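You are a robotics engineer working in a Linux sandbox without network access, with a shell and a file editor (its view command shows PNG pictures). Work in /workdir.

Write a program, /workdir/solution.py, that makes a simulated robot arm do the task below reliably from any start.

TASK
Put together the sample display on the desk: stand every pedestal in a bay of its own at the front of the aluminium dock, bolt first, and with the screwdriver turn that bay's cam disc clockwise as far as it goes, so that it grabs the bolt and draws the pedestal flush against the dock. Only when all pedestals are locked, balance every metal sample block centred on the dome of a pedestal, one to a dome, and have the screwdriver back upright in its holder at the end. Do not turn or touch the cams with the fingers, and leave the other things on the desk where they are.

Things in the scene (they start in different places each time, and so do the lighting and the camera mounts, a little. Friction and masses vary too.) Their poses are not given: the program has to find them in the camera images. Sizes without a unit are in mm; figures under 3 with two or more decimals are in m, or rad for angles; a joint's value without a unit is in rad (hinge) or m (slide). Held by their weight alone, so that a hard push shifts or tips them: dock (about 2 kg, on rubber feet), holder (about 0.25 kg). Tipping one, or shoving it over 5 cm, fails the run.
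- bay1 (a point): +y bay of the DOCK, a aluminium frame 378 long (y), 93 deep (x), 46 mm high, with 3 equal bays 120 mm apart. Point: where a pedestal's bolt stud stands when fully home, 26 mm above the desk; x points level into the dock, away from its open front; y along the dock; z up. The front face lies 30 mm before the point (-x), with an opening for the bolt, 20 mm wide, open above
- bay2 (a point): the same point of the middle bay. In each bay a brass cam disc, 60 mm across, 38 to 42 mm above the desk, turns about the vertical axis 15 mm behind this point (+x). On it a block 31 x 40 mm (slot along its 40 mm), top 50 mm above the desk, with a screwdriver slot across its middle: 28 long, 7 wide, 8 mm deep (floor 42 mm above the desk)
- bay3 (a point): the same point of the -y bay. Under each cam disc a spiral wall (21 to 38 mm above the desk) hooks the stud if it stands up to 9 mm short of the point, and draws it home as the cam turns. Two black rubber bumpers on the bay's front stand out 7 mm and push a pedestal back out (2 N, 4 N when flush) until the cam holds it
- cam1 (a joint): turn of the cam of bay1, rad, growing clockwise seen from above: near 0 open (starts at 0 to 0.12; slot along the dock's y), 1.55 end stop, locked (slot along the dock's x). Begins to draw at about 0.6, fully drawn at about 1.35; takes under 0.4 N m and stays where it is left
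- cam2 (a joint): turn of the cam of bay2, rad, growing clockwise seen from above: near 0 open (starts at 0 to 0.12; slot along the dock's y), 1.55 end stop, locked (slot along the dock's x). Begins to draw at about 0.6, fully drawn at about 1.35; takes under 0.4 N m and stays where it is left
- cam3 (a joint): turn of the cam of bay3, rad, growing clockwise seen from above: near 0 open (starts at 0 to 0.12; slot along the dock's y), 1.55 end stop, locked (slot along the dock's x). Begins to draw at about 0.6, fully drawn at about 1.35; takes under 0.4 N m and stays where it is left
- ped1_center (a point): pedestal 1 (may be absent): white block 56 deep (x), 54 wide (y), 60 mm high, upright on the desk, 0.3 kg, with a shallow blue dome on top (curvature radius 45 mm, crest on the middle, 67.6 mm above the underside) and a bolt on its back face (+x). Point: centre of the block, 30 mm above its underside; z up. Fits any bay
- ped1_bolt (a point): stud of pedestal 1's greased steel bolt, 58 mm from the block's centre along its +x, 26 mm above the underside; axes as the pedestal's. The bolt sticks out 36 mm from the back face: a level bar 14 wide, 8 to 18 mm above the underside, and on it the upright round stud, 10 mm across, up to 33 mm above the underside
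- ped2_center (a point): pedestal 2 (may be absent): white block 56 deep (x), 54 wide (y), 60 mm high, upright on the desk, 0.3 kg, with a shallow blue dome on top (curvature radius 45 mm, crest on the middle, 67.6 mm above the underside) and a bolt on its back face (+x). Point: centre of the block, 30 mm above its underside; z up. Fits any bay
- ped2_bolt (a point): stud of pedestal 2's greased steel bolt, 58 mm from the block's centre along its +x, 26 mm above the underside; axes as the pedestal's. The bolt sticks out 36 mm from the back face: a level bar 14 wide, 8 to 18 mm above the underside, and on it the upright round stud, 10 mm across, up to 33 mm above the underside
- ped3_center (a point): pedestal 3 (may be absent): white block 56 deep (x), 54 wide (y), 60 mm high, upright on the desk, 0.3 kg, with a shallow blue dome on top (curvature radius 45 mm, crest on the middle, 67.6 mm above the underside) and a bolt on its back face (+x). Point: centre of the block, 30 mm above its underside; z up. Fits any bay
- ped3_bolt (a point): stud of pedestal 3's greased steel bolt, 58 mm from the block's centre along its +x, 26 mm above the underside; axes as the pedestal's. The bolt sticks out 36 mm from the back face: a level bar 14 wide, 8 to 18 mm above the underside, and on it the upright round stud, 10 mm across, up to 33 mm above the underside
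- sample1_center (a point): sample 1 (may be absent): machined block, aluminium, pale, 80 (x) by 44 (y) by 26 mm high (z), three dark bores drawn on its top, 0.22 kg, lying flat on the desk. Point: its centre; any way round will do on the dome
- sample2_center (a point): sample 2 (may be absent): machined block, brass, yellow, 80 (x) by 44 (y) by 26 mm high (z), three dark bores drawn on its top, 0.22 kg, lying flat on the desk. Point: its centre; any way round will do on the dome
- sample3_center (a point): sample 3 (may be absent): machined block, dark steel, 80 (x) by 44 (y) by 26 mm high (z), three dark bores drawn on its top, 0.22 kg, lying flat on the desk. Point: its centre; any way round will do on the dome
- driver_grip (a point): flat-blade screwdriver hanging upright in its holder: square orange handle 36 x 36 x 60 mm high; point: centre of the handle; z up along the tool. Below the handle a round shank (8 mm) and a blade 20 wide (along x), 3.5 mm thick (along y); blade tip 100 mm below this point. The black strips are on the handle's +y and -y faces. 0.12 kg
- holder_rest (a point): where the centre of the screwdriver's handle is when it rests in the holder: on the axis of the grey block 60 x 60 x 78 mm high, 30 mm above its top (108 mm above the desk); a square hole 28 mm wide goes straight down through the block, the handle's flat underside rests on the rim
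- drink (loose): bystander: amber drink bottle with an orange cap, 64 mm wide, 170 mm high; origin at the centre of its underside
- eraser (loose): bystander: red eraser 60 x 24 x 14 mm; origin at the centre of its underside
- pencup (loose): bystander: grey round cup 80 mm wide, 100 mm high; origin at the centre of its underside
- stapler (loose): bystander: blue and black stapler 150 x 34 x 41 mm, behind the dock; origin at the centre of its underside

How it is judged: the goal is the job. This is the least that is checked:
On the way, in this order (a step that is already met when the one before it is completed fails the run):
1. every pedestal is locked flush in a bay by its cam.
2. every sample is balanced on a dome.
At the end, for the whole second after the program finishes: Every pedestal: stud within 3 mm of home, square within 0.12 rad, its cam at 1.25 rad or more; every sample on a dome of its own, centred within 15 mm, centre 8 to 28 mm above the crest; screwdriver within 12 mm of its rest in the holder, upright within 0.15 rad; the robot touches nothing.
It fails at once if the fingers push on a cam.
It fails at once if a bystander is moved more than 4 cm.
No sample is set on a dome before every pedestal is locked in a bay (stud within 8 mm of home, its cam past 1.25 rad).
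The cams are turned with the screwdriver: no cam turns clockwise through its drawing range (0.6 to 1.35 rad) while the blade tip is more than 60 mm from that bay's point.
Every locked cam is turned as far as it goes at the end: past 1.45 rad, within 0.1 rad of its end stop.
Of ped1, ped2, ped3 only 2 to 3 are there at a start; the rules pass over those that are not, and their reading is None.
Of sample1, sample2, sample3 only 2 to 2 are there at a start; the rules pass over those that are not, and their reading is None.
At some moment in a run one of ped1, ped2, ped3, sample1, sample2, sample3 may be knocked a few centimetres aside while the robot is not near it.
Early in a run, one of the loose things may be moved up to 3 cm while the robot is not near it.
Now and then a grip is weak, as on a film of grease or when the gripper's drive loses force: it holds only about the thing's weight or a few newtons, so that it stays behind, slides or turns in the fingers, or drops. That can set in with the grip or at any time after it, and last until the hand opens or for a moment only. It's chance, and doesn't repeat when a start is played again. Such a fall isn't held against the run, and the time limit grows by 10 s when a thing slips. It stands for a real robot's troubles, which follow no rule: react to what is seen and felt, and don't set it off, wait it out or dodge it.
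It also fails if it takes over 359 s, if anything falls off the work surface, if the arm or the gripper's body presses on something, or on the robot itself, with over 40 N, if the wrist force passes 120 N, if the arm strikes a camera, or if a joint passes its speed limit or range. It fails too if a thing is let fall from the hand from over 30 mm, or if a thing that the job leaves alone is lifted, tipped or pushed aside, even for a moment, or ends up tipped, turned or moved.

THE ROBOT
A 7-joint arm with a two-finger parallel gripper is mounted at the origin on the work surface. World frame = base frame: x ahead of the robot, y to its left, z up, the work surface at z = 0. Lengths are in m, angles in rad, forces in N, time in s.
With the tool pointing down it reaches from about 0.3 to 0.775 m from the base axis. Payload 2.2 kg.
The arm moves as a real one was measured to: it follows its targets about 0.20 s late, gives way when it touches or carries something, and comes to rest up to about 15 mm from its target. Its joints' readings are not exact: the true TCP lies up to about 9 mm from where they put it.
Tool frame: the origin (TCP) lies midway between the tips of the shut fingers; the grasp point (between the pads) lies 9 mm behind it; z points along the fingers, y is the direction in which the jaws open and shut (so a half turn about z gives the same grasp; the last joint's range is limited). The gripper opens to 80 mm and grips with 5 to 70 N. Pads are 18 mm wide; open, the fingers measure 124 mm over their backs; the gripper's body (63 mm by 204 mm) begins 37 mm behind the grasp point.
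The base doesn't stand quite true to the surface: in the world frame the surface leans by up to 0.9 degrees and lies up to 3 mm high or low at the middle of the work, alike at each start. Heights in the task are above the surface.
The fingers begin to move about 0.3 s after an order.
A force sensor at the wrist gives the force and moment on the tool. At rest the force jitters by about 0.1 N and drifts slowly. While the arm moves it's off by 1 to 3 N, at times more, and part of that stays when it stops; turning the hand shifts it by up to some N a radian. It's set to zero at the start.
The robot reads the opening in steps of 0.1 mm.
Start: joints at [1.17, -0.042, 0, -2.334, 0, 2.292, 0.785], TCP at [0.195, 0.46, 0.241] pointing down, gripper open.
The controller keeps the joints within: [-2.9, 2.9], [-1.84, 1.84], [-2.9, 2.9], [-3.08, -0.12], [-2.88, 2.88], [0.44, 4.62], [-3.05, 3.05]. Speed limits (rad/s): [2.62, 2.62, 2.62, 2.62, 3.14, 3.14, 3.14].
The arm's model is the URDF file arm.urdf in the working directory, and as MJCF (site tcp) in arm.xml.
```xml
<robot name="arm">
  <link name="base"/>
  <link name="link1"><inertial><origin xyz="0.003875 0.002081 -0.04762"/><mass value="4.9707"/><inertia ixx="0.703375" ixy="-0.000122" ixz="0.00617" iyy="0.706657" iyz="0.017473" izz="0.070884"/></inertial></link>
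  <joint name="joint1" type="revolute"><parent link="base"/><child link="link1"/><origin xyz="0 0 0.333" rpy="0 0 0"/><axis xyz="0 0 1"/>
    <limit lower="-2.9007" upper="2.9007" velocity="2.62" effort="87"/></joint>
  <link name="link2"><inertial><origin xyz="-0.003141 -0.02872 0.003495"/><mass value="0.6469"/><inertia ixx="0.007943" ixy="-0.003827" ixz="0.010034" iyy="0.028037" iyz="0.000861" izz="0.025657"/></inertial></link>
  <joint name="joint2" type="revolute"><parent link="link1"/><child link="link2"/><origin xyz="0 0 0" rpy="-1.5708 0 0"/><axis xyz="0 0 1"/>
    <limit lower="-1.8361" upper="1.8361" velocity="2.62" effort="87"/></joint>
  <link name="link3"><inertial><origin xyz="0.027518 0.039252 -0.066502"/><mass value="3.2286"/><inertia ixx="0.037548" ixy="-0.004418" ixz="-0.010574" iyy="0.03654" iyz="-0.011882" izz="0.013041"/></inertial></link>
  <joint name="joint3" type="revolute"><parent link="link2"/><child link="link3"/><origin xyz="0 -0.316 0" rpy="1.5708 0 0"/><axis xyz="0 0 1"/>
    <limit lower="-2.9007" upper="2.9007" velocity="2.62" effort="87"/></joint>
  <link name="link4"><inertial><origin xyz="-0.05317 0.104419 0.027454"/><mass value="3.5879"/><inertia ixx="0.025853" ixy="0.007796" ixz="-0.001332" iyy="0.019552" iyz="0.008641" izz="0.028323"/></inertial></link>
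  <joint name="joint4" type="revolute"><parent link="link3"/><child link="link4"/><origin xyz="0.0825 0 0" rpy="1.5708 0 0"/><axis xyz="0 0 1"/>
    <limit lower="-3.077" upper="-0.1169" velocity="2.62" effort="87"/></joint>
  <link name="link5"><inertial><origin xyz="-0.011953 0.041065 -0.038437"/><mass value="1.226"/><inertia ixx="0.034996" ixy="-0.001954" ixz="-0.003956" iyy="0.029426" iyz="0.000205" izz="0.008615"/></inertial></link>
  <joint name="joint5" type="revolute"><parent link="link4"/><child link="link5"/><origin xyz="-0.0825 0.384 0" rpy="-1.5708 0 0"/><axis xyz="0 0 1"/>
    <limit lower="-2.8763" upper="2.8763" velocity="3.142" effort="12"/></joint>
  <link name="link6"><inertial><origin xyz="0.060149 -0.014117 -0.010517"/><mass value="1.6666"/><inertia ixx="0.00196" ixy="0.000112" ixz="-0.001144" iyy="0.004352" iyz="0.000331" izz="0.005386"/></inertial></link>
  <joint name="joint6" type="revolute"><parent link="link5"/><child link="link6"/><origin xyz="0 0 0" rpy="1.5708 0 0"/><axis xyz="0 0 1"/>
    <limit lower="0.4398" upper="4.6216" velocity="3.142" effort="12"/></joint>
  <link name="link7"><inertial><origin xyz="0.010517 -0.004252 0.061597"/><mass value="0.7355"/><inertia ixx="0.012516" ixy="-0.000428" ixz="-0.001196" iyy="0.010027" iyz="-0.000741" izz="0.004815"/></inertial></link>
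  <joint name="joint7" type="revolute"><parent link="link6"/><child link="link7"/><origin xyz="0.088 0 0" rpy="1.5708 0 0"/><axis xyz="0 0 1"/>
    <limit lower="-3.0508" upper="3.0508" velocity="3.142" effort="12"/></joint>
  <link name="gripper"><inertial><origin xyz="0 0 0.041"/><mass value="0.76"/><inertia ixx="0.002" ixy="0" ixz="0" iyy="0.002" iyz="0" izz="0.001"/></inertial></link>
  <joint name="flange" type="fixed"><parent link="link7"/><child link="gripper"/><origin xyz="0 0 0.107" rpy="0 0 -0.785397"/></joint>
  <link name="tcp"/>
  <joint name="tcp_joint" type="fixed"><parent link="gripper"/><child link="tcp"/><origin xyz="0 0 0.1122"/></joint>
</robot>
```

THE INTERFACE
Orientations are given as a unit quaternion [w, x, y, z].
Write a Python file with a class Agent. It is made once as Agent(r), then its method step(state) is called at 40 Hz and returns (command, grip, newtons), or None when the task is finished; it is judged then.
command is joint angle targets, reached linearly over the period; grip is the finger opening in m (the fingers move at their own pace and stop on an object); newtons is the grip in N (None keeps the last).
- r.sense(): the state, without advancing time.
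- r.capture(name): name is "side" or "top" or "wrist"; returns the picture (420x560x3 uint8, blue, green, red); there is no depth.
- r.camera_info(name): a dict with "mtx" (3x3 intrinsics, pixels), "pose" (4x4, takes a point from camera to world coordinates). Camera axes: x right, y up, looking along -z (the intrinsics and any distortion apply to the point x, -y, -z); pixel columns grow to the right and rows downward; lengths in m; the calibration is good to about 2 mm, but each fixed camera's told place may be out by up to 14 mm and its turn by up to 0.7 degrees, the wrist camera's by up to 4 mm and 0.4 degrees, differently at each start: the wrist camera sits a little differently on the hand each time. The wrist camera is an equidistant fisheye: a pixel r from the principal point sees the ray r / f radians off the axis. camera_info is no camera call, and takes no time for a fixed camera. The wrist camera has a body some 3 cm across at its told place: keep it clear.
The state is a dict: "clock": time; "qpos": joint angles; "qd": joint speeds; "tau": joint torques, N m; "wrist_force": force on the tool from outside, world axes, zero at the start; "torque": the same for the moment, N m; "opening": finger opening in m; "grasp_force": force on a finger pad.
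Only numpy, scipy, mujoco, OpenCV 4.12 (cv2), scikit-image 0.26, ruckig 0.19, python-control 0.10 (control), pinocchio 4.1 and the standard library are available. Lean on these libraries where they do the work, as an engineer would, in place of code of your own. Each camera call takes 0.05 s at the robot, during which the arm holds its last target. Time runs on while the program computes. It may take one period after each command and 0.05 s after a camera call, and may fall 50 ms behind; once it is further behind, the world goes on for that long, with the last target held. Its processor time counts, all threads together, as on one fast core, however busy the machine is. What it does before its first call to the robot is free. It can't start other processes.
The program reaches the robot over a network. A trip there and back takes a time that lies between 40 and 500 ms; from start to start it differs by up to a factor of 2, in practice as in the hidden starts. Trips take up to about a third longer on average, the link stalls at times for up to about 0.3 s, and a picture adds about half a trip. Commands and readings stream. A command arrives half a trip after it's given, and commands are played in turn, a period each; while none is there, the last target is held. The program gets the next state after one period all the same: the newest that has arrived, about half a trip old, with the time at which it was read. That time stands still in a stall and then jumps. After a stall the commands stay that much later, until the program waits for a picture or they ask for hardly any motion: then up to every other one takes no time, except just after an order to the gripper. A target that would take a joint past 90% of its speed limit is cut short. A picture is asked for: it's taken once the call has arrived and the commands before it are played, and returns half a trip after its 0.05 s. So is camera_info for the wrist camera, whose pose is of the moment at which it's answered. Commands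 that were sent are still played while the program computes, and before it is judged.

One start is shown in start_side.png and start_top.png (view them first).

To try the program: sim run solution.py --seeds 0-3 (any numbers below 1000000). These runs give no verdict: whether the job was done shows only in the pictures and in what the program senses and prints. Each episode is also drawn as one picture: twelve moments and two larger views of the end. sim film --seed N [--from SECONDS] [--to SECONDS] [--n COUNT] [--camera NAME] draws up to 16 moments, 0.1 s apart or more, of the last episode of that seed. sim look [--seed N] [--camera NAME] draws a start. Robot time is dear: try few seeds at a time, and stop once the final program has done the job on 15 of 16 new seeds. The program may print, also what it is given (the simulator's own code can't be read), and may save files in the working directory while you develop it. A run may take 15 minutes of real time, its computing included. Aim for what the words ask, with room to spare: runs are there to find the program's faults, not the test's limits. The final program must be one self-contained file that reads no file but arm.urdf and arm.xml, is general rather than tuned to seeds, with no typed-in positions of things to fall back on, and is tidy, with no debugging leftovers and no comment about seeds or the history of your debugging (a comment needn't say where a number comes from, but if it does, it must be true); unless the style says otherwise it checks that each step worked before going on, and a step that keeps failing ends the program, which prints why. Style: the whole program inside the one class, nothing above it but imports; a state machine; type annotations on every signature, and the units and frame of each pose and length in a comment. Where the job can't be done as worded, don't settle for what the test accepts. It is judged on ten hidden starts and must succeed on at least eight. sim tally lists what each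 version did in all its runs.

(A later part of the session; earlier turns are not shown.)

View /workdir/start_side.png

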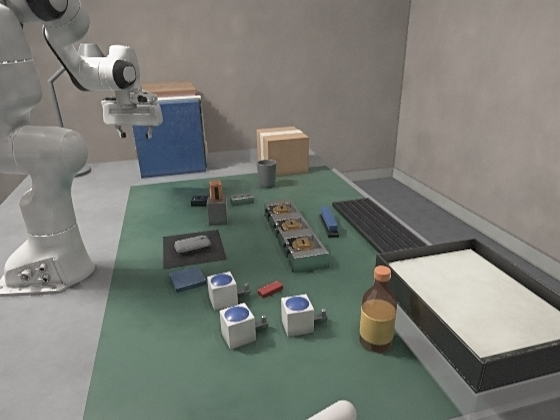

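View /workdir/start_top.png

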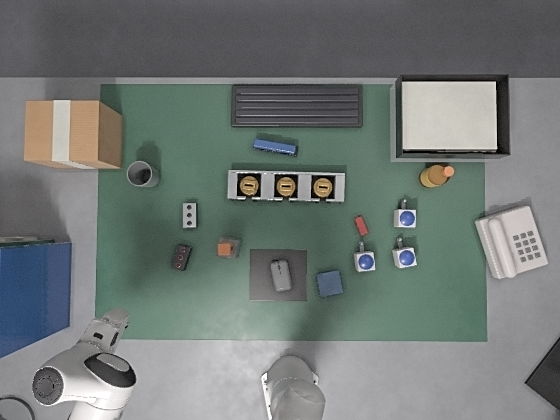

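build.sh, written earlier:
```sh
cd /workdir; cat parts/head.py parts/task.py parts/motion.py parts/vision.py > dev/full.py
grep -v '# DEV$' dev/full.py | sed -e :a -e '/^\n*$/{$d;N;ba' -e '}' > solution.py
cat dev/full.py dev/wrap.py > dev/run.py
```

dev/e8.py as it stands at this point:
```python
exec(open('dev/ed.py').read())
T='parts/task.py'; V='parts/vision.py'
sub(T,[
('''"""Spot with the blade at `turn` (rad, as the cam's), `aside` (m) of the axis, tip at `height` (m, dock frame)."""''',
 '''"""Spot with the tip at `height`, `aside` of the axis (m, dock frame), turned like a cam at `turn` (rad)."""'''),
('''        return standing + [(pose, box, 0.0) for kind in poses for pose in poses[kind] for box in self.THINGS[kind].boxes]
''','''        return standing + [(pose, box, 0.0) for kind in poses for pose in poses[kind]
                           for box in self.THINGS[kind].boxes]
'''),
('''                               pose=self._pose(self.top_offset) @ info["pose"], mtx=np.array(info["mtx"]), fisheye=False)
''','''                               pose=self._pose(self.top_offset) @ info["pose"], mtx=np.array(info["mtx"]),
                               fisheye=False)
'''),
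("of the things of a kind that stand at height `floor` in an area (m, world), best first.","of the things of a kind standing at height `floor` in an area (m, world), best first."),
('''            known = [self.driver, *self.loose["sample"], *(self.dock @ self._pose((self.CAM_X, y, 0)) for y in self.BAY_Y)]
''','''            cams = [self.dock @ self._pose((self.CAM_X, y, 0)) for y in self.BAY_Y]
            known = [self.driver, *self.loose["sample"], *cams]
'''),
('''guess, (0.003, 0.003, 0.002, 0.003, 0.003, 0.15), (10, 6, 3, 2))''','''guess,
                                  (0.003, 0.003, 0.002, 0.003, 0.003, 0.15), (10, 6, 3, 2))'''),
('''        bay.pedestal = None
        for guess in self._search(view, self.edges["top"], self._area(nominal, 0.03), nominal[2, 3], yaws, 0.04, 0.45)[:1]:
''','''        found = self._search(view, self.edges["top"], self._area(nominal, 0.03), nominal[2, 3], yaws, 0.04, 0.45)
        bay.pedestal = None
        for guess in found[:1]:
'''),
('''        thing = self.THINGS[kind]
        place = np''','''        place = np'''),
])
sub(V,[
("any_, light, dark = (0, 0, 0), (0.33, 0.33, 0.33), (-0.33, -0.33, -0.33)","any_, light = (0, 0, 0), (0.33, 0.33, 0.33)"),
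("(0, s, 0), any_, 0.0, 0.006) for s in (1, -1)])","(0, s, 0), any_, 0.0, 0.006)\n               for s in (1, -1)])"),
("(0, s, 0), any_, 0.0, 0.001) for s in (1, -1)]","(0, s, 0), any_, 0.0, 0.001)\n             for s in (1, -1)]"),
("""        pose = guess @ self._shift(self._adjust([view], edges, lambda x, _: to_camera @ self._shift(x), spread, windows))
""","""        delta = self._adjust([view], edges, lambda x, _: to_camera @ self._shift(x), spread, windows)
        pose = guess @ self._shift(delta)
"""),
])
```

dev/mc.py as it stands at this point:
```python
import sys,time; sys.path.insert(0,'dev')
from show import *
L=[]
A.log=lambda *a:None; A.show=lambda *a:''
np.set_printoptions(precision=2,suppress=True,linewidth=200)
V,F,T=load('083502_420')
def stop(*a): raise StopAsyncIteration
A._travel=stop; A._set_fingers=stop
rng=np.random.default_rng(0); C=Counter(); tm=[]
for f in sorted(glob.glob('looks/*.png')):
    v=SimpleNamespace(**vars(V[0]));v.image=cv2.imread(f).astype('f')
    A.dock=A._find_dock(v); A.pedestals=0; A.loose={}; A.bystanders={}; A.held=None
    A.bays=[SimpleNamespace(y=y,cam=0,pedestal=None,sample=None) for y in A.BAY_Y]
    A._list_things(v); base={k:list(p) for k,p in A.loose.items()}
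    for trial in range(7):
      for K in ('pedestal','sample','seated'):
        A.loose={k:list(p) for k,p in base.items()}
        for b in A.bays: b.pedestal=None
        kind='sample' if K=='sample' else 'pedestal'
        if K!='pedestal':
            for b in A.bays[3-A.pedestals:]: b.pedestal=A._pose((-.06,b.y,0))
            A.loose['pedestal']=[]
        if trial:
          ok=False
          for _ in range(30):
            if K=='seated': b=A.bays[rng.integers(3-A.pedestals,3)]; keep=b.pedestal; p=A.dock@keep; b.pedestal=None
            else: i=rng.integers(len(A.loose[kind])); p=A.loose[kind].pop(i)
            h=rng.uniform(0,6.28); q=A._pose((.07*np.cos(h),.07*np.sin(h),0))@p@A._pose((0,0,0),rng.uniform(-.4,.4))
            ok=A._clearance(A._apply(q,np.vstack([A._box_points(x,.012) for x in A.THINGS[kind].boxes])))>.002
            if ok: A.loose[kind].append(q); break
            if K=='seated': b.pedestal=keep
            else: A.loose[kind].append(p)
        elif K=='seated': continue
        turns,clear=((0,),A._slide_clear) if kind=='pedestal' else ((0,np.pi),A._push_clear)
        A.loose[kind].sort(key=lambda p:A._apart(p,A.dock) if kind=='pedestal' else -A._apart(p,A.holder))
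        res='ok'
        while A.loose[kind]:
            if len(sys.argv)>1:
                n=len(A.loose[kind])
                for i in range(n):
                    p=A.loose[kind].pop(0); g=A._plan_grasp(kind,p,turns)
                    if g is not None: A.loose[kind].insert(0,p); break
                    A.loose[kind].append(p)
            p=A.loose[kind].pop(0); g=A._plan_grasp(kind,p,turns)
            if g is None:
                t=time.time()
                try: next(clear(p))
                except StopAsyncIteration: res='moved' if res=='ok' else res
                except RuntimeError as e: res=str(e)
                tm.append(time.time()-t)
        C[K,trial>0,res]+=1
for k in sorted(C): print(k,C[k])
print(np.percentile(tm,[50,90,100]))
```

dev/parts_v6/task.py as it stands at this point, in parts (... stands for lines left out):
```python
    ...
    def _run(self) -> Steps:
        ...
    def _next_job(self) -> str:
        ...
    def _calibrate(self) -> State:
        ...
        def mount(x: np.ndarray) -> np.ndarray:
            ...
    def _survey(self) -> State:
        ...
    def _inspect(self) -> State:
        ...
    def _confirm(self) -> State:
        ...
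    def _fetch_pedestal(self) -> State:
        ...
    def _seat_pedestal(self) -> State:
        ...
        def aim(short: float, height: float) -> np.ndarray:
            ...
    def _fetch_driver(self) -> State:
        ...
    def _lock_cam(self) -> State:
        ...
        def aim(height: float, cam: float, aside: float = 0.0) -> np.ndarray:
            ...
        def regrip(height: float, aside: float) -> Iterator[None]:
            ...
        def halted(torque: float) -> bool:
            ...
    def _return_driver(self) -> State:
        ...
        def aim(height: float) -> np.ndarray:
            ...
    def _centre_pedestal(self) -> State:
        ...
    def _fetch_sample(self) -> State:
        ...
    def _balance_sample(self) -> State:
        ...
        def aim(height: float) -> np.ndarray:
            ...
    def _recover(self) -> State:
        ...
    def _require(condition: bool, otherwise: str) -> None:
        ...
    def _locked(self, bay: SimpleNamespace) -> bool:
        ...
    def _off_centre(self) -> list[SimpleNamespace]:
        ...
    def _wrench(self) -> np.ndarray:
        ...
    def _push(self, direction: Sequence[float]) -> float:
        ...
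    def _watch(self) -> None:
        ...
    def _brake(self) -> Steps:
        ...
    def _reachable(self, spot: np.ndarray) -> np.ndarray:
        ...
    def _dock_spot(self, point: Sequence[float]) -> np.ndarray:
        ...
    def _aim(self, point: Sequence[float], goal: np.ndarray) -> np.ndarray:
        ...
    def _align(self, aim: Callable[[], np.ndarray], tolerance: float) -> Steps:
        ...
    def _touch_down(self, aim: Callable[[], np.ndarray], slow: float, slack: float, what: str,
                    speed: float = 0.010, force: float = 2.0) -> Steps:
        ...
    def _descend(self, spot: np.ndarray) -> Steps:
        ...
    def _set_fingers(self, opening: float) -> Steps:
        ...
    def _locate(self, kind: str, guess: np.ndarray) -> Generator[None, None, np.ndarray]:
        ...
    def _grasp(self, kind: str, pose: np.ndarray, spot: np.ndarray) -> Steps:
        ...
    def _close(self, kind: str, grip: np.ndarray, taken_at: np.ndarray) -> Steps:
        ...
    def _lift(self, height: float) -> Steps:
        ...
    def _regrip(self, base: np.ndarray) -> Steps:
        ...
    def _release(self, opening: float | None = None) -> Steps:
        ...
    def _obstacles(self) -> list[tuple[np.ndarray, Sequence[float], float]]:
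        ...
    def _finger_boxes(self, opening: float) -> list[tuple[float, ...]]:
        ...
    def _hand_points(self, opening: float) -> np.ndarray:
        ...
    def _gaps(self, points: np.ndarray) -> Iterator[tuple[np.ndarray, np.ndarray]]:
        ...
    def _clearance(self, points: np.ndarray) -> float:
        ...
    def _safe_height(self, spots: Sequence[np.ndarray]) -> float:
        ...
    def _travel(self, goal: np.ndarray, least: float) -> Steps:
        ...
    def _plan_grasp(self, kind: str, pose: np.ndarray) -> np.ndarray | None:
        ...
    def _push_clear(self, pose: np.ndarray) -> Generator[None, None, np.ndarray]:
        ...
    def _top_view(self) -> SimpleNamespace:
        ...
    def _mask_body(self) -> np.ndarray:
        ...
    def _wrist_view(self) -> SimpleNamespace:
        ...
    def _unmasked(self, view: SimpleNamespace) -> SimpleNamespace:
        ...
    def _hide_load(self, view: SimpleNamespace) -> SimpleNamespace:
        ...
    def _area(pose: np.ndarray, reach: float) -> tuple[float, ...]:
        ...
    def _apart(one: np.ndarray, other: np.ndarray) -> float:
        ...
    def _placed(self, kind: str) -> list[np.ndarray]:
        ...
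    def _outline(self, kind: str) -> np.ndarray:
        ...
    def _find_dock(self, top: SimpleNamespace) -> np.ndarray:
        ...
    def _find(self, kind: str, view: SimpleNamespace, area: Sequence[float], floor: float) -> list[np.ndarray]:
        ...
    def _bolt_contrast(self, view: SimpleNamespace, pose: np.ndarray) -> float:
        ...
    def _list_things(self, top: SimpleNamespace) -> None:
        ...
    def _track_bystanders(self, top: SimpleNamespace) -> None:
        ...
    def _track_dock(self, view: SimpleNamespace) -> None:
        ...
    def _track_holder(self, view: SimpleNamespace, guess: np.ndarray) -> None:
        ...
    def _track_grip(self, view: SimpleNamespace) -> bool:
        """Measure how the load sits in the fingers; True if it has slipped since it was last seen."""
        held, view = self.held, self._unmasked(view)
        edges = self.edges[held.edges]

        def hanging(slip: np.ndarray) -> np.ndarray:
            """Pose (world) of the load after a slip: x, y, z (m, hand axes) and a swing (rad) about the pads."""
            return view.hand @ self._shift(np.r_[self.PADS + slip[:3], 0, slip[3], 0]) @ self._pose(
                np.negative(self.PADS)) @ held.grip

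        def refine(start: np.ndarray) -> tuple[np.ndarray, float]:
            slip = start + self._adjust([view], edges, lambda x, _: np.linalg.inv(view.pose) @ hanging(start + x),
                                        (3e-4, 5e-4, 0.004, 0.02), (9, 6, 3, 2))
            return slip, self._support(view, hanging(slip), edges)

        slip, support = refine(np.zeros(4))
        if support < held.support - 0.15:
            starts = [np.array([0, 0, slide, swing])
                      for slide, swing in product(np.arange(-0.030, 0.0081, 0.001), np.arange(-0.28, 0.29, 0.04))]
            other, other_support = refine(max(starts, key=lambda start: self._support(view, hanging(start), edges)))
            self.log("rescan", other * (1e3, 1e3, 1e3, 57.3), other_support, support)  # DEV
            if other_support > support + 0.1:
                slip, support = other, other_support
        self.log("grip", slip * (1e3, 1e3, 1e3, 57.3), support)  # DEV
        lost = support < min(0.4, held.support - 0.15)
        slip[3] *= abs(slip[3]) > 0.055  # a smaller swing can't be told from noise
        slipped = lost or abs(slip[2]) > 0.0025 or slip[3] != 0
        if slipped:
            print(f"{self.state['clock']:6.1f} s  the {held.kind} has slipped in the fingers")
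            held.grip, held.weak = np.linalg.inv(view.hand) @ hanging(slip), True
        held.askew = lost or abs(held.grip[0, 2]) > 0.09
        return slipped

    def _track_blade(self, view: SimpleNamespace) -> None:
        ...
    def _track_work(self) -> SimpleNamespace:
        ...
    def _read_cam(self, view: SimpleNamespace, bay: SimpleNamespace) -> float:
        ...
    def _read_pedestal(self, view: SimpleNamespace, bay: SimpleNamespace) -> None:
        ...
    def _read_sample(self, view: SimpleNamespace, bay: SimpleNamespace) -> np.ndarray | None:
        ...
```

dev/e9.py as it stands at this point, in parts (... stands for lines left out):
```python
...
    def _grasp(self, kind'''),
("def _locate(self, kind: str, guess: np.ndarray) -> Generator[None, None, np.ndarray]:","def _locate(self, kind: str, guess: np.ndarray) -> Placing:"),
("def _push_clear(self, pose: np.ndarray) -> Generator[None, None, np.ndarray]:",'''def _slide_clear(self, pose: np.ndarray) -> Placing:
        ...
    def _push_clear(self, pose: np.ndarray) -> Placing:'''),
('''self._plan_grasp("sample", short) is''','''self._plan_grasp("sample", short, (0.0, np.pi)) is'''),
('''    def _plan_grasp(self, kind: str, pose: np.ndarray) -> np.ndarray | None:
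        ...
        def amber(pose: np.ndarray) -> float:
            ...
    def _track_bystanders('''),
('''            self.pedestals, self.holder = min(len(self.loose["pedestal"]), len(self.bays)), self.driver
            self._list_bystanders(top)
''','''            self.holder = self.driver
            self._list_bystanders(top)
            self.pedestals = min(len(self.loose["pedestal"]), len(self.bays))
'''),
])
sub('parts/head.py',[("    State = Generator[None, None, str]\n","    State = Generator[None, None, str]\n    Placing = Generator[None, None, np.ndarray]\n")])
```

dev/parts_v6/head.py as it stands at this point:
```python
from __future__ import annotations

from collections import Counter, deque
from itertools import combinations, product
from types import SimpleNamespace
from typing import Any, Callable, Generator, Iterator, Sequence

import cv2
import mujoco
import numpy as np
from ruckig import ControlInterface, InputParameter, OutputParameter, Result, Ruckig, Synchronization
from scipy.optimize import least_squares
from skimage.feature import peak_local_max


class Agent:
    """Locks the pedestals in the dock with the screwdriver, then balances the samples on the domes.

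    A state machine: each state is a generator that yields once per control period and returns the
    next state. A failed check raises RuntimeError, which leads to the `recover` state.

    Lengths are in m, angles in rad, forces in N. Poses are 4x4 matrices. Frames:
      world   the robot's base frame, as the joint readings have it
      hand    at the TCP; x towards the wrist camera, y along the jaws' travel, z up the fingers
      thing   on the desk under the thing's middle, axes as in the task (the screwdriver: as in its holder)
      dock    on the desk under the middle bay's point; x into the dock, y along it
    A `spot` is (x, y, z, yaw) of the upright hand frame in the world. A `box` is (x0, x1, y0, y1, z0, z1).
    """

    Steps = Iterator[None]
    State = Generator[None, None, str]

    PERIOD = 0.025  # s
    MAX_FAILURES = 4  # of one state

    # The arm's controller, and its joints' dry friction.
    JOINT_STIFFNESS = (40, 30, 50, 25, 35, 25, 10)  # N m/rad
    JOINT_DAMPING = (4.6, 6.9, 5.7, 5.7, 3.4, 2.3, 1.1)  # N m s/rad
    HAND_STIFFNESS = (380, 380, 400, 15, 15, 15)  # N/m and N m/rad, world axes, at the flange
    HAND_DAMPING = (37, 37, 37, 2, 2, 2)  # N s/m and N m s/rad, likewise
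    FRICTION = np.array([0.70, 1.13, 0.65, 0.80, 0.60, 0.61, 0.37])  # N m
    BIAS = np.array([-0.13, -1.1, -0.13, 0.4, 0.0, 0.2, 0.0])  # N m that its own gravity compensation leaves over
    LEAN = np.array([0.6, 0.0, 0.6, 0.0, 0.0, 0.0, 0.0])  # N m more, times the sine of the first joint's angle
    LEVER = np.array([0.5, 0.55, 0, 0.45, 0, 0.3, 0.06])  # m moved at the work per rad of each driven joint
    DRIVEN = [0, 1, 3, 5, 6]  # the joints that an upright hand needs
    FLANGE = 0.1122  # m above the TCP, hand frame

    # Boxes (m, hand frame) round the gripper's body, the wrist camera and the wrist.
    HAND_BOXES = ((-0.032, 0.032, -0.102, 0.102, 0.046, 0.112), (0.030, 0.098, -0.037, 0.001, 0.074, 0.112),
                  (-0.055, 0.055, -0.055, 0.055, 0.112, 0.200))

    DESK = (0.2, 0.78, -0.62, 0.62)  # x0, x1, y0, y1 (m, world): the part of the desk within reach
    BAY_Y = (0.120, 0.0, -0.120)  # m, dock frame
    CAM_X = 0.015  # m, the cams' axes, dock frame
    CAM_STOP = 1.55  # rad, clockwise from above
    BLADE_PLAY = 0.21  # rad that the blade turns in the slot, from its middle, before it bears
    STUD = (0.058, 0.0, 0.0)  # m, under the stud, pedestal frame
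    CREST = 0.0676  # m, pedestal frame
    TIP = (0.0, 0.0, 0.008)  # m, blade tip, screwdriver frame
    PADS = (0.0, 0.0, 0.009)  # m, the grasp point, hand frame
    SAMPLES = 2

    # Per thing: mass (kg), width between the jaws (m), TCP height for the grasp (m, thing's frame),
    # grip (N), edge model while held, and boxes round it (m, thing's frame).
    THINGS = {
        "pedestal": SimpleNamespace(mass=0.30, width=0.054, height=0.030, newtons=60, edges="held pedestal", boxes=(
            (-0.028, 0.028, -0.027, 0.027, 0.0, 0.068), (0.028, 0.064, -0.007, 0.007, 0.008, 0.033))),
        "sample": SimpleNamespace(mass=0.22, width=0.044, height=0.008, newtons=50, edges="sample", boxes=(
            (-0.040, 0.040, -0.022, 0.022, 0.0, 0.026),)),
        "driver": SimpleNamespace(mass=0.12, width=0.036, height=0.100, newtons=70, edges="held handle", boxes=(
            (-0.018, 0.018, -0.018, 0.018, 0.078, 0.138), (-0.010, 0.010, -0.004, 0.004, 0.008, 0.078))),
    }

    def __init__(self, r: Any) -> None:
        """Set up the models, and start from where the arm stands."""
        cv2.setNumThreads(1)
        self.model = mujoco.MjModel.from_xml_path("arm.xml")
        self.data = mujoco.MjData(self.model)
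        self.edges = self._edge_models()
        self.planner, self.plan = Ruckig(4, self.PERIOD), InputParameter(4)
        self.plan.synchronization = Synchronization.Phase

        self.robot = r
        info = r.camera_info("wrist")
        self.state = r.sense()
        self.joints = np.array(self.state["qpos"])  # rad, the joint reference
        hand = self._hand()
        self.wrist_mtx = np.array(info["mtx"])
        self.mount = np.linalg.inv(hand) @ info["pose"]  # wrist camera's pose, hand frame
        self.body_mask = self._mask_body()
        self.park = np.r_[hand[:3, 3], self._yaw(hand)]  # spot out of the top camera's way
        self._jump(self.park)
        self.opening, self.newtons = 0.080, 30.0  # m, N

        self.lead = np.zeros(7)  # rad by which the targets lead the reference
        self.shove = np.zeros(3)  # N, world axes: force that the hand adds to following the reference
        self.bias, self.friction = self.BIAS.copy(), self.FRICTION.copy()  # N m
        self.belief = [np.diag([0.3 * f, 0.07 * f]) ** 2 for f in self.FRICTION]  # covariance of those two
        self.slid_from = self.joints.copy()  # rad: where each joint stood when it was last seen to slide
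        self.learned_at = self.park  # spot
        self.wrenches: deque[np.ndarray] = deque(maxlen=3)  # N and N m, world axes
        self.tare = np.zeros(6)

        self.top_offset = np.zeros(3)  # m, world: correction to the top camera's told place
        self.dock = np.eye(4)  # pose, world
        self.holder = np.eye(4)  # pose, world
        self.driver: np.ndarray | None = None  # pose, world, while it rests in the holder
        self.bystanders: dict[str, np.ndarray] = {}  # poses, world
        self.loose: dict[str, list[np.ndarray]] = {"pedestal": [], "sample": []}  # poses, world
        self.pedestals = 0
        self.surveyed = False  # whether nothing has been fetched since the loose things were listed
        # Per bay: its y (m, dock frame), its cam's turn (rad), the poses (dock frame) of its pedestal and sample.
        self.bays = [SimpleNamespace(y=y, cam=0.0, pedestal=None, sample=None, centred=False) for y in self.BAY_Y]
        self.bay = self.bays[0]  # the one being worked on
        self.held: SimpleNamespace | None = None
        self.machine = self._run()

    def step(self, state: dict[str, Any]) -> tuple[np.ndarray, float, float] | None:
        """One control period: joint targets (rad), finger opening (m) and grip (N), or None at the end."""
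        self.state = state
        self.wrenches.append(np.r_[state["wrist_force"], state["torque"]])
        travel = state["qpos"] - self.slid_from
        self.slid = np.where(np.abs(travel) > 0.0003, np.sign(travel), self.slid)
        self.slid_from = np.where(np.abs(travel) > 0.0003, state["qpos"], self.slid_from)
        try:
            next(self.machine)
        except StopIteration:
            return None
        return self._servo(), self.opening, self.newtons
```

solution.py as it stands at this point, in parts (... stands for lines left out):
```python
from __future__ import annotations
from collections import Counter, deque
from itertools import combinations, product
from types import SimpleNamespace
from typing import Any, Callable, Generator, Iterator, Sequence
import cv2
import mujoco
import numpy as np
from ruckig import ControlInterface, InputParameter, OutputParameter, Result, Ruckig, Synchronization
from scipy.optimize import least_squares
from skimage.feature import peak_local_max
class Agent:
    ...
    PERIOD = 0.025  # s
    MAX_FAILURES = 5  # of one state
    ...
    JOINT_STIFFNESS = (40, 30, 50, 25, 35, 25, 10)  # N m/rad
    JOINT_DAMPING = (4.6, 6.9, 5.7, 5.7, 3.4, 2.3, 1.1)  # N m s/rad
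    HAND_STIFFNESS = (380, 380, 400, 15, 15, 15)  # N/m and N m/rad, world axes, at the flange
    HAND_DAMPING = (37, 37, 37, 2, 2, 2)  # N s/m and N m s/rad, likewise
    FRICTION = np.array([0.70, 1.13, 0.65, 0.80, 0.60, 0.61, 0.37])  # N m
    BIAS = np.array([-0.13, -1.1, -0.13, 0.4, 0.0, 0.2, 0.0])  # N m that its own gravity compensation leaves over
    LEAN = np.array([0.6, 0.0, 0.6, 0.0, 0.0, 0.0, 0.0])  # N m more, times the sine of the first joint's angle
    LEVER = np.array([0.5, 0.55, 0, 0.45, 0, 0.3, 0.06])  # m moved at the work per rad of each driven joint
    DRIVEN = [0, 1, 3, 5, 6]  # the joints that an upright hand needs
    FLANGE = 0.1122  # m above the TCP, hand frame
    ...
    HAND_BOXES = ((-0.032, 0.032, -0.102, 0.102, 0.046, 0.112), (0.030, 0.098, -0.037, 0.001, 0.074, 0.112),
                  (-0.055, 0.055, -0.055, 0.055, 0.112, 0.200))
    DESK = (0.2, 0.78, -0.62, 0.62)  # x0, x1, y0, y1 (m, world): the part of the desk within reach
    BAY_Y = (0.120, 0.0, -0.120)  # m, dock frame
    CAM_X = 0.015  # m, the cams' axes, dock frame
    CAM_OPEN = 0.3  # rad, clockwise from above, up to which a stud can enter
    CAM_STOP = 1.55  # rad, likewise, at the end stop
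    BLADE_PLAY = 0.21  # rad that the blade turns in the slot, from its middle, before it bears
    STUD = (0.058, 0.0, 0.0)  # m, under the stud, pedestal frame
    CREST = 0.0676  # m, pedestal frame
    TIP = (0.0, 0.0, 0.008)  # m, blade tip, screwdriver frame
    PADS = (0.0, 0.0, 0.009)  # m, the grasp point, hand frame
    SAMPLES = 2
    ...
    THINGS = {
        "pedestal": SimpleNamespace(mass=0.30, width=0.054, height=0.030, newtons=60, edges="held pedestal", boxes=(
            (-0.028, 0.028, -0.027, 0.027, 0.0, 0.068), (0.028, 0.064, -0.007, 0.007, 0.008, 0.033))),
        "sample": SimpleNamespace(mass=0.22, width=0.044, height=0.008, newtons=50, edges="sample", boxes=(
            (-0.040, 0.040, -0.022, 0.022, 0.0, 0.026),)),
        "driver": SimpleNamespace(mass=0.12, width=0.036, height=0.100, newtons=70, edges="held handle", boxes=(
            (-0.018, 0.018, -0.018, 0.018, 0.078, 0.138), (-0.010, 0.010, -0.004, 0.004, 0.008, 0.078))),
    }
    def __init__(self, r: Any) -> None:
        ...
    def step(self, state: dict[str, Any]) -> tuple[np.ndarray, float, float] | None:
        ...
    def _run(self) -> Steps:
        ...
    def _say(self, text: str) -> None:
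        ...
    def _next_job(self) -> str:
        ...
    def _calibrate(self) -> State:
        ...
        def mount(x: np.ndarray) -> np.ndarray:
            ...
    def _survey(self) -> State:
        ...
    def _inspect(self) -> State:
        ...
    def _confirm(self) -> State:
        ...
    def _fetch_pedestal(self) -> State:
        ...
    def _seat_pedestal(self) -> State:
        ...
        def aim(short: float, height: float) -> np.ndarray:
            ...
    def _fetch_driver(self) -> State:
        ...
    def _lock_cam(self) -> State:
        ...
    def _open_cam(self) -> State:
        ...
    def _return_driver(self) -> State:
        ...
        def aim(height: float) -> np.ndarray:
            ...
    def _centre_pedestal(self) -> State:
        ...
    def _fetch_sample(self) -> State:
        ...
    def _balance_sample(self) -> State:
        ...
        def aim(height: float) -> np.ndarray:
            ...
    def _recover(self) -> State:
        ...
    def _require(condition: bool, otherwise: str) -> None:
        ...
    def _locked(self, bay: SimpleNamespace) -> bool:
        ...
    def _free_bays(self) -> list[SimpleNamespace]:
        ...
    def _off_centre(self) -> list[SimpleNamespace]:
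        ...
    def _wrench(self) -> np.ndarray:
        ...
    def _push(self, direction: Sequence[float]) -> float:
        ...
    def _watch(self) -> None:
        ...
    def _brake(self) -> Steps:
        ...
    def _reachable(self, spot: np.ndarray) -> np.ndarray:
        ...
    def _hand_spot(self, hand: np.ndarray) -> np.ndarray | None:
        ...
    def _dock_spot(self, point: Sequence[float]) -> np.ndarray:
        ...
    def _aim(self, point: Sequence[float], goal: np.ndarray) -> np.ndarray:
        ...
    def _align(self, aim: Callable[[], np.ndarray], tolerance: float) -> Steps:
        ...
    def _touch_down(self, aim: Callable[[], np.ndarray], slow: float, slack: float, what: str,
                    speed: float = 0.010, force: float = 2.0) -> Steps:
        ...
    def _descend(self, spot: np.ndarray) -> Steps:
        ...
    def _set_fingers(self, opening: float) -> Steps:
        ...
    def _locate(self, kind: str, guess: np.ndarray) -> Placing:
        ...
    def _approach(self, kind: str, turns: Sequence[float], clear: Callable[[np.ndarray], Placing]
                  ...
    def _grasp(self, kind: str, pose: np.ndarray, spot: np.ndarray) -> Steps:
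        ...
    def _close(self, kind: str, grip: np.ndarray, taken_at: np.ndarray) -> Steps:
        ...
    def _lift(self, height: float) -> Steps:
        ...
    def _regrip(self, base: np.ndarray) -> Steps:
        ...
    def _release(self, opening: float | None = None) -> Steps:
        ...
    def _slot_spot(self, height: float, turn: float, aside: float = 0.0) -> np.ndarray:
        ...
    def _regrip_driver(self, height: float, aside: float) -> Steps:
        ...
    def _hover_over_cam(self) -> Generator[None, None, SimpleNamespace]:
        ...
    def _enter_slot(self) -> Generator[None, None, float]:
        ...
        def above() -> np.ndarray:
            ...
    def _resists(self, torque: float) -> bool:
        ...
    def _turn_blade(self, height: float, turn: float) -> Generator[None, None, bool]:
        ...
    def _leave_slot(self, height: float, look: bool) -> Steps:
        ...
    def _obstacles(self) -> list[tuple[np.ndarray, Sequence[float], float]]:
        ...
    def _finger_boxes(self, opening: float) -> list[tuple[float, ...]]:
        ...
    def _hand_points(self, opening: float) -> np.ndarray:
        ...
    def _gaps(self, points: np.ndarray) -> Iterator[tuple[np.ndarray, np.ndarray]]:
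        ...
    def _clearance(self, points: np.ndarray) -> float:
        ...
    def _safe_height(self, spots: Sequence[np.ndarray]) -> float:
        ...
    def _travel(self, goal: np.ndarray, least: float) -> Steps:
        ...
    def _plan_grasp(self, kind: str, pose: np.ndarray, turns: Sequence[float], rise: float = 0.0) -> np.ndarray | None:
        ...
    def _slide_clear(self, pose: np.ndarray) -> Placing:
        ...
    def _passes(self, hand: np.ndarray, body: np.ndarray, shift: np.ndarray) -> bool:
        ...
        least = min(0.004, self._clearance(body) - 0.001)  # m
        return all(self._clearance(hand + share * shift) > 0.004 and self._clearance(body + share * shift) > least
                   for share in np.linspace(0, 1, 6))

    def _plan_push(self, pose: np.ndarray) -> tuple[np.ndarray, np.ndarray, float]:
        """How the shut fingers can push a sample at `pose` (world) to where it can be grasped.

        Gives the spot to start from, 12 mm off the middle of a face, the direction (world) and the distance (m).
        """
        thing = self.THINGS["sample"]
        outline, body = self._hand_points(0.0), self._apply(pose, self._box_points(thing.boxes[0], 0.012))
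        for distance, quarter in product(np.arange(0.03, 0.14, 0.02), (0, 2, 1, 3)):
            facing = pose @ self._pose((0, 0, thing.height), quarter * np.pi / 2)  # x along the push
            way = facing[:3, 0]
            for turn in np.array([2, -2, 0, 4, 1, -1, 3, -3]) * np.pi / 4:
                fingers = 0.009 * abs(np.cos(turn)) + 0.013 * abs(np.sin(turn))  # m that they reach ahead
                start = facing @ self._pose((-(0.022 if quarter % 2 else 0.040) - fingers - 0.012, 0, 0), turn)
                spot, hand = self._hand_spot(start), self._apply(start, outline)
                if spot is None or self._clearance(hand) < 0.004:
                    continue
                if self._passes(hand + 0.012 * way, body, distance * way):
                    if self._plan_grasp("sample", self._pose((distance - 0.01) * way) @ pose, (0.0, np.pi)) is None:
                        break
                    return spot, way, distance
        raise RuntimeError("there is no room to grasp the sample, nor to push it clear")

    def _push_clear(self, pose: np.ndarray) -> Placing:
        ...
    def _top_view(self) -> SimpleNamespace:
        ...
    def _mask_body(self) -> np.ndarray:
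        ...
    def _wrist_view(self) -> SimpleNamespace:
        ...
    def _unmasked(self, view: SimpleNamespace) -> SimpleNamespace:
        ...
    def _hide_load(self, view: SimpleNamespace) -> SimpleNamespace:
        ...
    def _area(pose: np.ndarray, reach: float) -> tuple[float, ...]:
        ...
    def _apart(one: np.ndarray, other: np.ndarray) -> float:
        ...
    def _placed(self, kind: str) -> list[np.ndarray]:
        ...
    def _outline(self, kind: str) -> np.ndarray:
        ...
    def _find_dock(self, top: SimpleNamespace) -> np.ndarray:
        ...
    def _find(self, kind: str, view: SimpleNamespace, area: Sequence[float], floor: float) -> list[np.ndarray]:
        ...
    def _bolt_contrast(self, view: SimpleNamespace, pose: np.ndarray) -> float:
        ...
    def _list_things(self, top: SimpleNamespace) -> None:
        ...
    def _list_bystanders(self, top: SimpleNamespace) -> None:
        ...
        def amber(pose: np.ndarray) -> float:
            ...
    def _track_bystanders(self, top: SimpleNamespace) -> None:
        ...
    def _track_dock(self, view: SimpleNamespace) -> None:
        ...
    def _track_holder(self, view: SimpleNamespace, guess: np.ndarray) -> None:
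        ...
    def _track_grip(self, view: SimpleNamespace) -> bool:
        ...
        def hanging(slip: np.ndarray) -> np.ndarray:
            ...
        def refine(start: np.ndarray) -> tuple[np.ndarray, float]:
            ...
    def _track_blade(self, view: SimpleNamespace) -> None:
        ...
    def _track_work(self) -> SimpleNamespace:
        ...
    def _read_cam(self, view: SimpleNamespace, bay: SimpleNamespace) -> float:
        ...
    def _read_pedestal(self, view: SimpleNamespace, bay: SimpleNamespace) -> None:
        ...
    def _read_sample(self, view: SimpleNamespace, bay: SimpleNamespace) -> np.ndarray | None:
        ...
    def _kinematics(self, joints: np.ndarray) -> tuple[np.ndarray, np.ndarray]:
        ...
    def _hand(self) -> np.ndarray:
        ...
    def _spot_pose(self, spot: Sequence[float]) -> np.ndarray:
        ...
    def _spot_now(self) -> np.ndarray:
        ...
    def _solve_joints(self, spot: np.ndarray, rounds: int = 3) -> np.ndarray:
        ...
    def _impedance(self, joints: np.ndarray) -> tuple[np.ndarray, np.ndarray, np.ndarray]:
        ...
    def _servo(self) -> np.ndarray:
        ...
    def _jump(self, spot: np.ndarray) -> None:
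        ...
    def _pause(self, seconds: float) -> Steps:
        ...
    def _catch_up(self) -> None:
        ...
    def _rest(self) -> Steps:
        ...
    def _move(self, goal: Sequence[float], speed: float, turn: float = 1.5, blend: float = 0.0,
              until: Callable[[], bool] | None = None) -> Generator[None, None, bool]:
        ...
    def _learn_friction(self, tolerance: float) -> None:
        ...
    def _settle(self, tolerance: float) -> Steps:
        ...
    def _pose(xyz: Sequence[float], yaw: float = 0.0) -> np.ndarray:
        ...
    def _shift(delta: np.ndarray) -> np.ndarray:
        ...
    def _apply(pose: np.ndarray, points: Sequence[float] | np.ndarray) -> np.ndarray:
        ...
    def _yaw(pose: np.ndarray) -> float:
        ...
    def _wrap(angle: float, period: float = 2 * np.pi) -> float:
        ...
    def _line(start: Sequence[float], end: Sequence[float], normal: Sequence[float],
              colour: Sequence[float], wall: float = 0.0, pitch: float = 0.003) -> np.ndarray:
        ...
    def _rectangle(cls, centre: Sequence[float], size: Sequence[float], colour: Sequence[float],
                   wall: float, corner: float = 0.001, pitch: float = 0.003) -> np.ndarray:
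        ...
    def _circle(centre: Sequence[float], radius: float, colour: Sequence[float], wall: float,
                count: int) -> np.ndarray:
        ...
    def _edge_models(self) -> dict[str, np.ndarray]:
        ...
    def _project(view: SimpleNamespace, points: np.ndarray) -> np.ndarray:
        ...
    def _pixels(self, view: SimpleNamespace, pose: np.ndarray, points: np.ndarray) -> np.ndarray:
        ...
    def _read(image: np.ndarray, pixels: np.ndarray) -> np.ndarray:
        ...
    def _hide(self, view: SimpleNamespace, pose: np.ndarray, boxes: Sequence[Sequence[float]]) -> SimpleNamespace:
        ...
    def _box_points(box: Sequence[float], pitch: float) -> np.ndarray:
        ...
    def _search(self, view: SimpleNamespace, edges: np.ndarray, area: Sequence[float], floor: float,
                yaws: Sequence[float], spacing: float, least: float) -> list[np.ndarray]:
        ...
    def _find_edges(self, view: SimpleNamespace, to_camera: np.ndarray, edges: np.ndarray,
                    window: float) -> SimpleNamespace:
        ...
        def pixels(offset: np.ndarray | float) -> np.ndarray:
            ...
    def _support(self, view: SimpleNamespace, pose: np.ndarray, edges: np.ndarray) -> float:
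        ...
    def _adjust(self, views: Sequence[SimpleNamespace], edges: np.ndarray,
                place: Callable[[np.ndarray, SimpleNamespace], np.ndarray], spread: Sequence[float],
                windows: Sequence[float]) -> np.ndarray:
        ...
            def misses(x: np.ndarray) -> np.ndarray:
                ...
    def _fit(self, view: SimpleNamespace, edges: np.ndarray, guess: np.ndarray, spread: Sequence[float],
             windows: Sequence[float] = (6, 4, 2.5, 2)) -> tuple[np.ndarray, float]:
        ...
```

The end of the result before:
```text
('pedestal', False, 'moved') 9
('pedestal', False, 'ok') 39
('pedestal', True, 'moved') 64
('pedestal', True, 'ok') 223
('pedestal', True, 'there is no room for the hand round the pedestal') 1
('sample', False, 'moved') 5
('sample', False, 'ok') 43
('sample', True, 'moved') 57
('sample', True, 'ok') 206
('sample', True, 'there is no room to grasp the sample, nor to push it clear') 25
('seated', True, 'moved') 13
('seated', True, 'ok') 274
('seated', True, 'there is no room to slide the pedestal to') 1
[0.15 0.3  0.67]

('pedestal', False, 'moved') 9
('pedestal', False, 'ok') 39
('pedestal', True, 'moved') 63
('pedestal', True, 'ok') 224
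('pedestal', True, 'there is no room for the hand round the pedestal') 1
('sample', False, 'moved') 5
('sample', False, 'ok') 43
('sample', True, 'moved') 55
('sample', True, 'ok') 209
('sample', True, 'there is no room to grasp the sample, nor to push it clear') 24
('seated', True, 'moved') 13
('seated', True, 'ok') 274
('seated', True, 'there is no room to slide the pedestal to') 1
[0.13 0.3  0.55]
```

```bash
cd /workdir; cat > dev/e11.py <<'EOF'
exec(open('dev/ed.py').read())
T='parts/task.py'
sub(T,[
("        for distance, quarter in product(np.arange(0.03, 0.14, 0.02), (0, 2, 1, 3)):\n","        for aside, distance, quarter in product((0.0, 0.014, -0.014), np.arange(0.03, 0.16, 0.02), (0, 2, 1, 3)):\n"),
("- fingers - 0.012, 0, 0), turn)","- fingers - 0.012, aside, 0), turn)"),
("12 mm off the middle of a face,","12 mm off a face,"),
])
EOF
python dev/e11.py; sh build.sh
sed -i "s/for K in ('pedestal','sample','seated')/for K in ('sample',)/; s/except RuntimeError as e: res=str(e)/except RuntimeError as e: res=str(e); print((np.linalg.inv(p)@A.holder)[:2,3]*1e3,(np.linalg.inv(A.dock)@p)[:2,3]*1e3,[round(A._apart(p,o)*1e3) for o in A.loose[kind]])/" dev/mc.py; python dev/mc.py
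```

```text
[-39.26 -60.71] [-205.99  264.15] []
[-184.96 -223.18] [-105.19  461.01] [67]
[ -85.07 -245.16] [-75.51 398.73] [190]
[-165.42 -195.14] [  8.6  425.75] [70]
[-128.64 -190.9 ] [ 17.38 433.39] [69]
[ 13.73 -61.83] [-232.47  295.44] []
[-136.39 -137.29] [ -7.65 232.18] [176]
[-159.09 -132.03] [  4.88 236.97] [183]
[-166.77  -49.44] [-27.11 229.66] [162]
[ 38.76 -61.22] [-237.32  254.49] []
[-174.46  -43.03] [-76.18 243.02] [190]
('sample', False, 'moved') 5
('sample', False, 'ok') 43
('sample', True, 'moved') 65
('sample', True, 'ok') 212
('sample', True, 'there is no room to grasp the sample, nor to push it clear') 11
[0.2  1.02 1.85]
```

```bash
cd /workdir; grep -h " grip \[" data/08*.log | wc -l; python - <<'EOF'
exec(open('dev/ed.py').read())
sub('parts/task.py',[("slip[3] *= abs(slip[3]) > 0.055  # a smaller swing can't be told from noise","slip[3] *= abs(slip[3]) > held.noise")])
sub('parts/head.py',[
("""    # Per thing: mass (kg), width between the jaws (m), TCP height for the grasp (m, thing's frame),
    # grip (N), edge model while held, and boxes round it (m, thing's frame).
    THINGS = {
        "pedestal": SimpleNamespace(mass=0.30, width=0.054, height=0.030, newtons=60, edges="held pedestal", boxes=(
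            (-0.028, 0.028, -0.027, 0.027, 0.0, 0.068), (0.028, 0.064, -0.007, 0.007, 0.008, 0.033))),
        "sample": SimpleNamespace(mass=0.22, width=0.044, height=0.008, newtons=50, edges="sample", boxes=(
            (-0.040, 0.040, -0.022, 0.022, 0.0, 0.026),)),
        "driver": SimpleNamespace(mass=0.12, width=0.036, height=0.100, newtons=70, edges="held handle", boxes=(
            (-0.018, 0.018, -0.018, 0.018, 0.078, 0.138), (-0.010, 0.010, -0.004, 0.004, 0.008, 0.078))),
""","""    # Per thing: mass (kg), width between the jaws (m), TCP height for the grasp (m, thing's frame), grip (N),
    # edge model while held, swing (rad) in the fingers that may be mere noise, and boxes round it (m, thing's frame).
    THINGS = {
        "pedestal": SimpleNamespace(
            mass=0.30, width=0.054, height=0.030, newtons=60, edges="held pedestal", noise=0.032,
            boxes=((-0.028, 0.028, -0.027, 0.027, 0.0, 0.068), (0.028, 0.064, -0.007, 0.007, 0.008, 0.033))),
        "sample": SimpleNamespace(
            mass=0.22, width=0.044, height=0.008, newtons=50, edges="sample", noise=0.055,
            boxes=((-0.040, 0.040, -0.022, 0.022, 0.0, 0.026),)),
        "driver": SimpleNamespace(
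            mass=0.12, width=0.036, height=0.100, newtons=70, edges="held handle", noise=0.055,
            boxes=((-0.018, 0.018, -0.018, 0.018, 0.078, 0.138), (-0.010, 0.010, -0.004, 0.004, 0.008, 0.078))),
""")])
EOF
cat > dev/sup.py <<'EOF'
import re,glob,collections,numpy as np
D=collections.defaultdict(list)
for f in sorted(glob.glob('data/*.log')):
    kind=''
    for l in open(f):
        m=re.match(r'\s+[\d.]+ \[v\d+\] (\w+) ?(\w*)',l)
        if not m: continue
        k=m[1]
        if k=='locate': kind=m[2]
        if k=='grasp': D[k,kind].append(float(re.search(r'\] ([\d.]+) \[',l[20:])[1]))
        if k in('locate','closed','grip'): D[k,kind].append(float(l.split()[-1]))
        if k in('dock','slot','ped','sample','holder','blade','driver'): D[k,''].append(float(l.split()[-1]))
        if k=='grip':
            v=re.search(r'grip \[(.*)\]',l)[1].split(); D['swing',kind].append(-abs(float(v[3]))); D['slide',kind].append(-abs(float(v[2])))
for k in sorted(D): print(k,len(D[k]),np.sort(D[k])[:7].round(2))
EOF
sh build.sh; sim run dev/run.py --seeds 12-15; python dev/sup.py
```

```text
86
seed 12: ran (172.97 s, 7.21 s of it while the program computed)
  peaks (forces smoothed over 0.04 s; joint_speed as a share of its limit): {'wrist_N': 6.23, 'joint_speed': 0.66}
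  printed:
    tag 085058_420
      34.1 s  moving the pedestal to where the hand has room
     170.8 s  bay 2: stud 0.4 mm from home, cam 1.55 rad, sample 1.9 mm off
     170.8 s  bay 3: stud 0.3 mm from home, cam 1.55 rad, sample 2.1 mm off
     170.8 s  done
seed 13: ran (251.31 s, 8.45 s of it while the program computed)
  peaks (forces smoothed over 0.04 s; joint_speed as a share of its limit): {'wrist_N': 8.37, 'joint_speed': 0.63}
  printed:
    tag 085058_440
     248.7 s  bay 1: stud 0.4 mm from home, cam 1.55 rad, sample none
     248.7 s  bay 2: stud 0.4 mm from home, cam 1.54 rad, sample 2.9 mm off
     248.7 s  bay 3: stud 1.8 mm from home, cam 1.54 rad, sample 1.0 mm off
     248.7 s  done
seed 14: ran (221.15 s, 8.35 s of it while the program computed)
  peaks (forces smoothed over 0.04 s; joint_speed as a share of its limit): {'wrist_N': 6.04, 'joint_speed': 0.66}
  printed:
    tag 085058_438
      19.0 s  the pedestal has slipped in the fingers
      19.0 s  gripping the pedestal anew
     210.0 s  the sample has slipped in the fingers
     218.7 s  bay 1: stud 1.6 mm from home, cam 1.55 rad, sample none
     218.7 s  bay 2: stud 0.8 mm from home, cam 1.54 rad, sample 1.1 mm off
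     218.7 s  bay 3: stud 0.9 mm from home, cam 1.54 rad, sample 0.4 mm off
     218.7 s  done
seed 15: ran (215.31 s, 8.21 s of it while the program computed)
  peaks (forces smoothed over 0.04 s; joint_speed as a share of its limit): {'wrist_N': 8.21, 'joint_speed': 0.67}
  printed:
    tag 085058_427
     212.8 s  bay 1: stud 0.4 mm from home, cam 1.55 rad, sample none
     212.8 s  bay 2: stud 0.7 mm from home, cam 1.55 rad, sample 2.3 mm off
     212.8 s  bay 3: stud 1.5 mm from home, cam 1.55 rad, sample 0.9 mm off
     212.8 s  done
seed 12 drawn, picture: /workdir/pics/film_29_12.png
seed 13 drawn, picture: /workdir/pics/film_29_13.png
seed 14 drawn, picture: /workdir/pics/film_29_14.png
seed 15 drawn, picture: /workdir/pics/film_29_15.png
4 run
('blade', '') 19 [0.69 0.71 0.73 0.73 0.74 0.76 0.78]
('closed', 'driver') 7 [0.7  0.71 0.82 0.88 0.88 0.92 0.98]
('closed', 'pedestal') 30 [0.6  0.75 0.8  0.81 0.82 0.82 0.82]
('closed', 'sample') 14 [0.77 0.86 0.87 0.89 0.9  0.91 0.93]
('dock', '') 222 [0.51 0.52 0.52 0.53 0.56 0.57 0.63]
('driver', '') 7 [0.97 1.   1.   1.   1.   1.   1.  ]
('grasp', 'driver') 7 [0.92 0.97 1.   1.   1.   1.   1.  ]
('grasp', 'pedestal') 27 [0.8  0.84 0.84 0.85 0.86 0.87 0.87]
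('grasp', 'sample') 14 [0.66 0.76 0.81 0.82 0.83 0.84 0.86]
('grip', 'driver') 71 [0.76 0.81 0.83 0.83 0.83 0.83 0.85]
('grip', 'pedestal') 84 [0.7  0.71 0.73 0.73 0.78 0.78 0.78]
('grip', 'sample') 25 [0.7  0.81 0.86 0.86 0.88 0.88 0.89]
('holder', '') 14 [0.39 0.42 0.58 0.76 0.79 0.8  0.89]
('locate', 'driver') 7 [0.98 1.   1.   1.   1.   1.   1.  ]
('locate', 'pedestal') 33 [0.91 0.92 0.92 0.94 0.94 0.94 0.96]
('locate', 'sample') 19 [0.83 0.87 0.87 0.87 0.87 0.88 0.88]
('ped', '') 129 [0.91 0.92 0.92 0.92 0.92 0.92 0.92]
('sample', '') 26 [0.7  0.78 0.83 0.84 0.85 0.88 0.89]
('slide', 'driver') 71 [-2.15 -2.06 -2.04 -2.04 -2.04 -2.   -1.98]
('slide', 'pedestal') 84 [-15.9  -14.82 -14.5   -0.99  -0.78  -0.7   -0.69]
('slide', 'sample') 25 [-3.42 -1.78 -0.52 -0.5  -0.45 -0.44 -0.38]
('slot', '') 210 [1. 1. 1. 1. 1. 1. 1.]
('swing', 'driver') 71 [-1.46 -1.37 -1.36 -1.33 -1.3  -1.25 -1.2 ]
('swing', 'pedestal') 84 [-2.52 -2.41 -0.97 -0.78 -0.77 -0.76 -0.76]
('swing', 'sample') 25 [-0.75 -0.64 -0.56 -0.53 -0.52 -0.51 -0.48]
```

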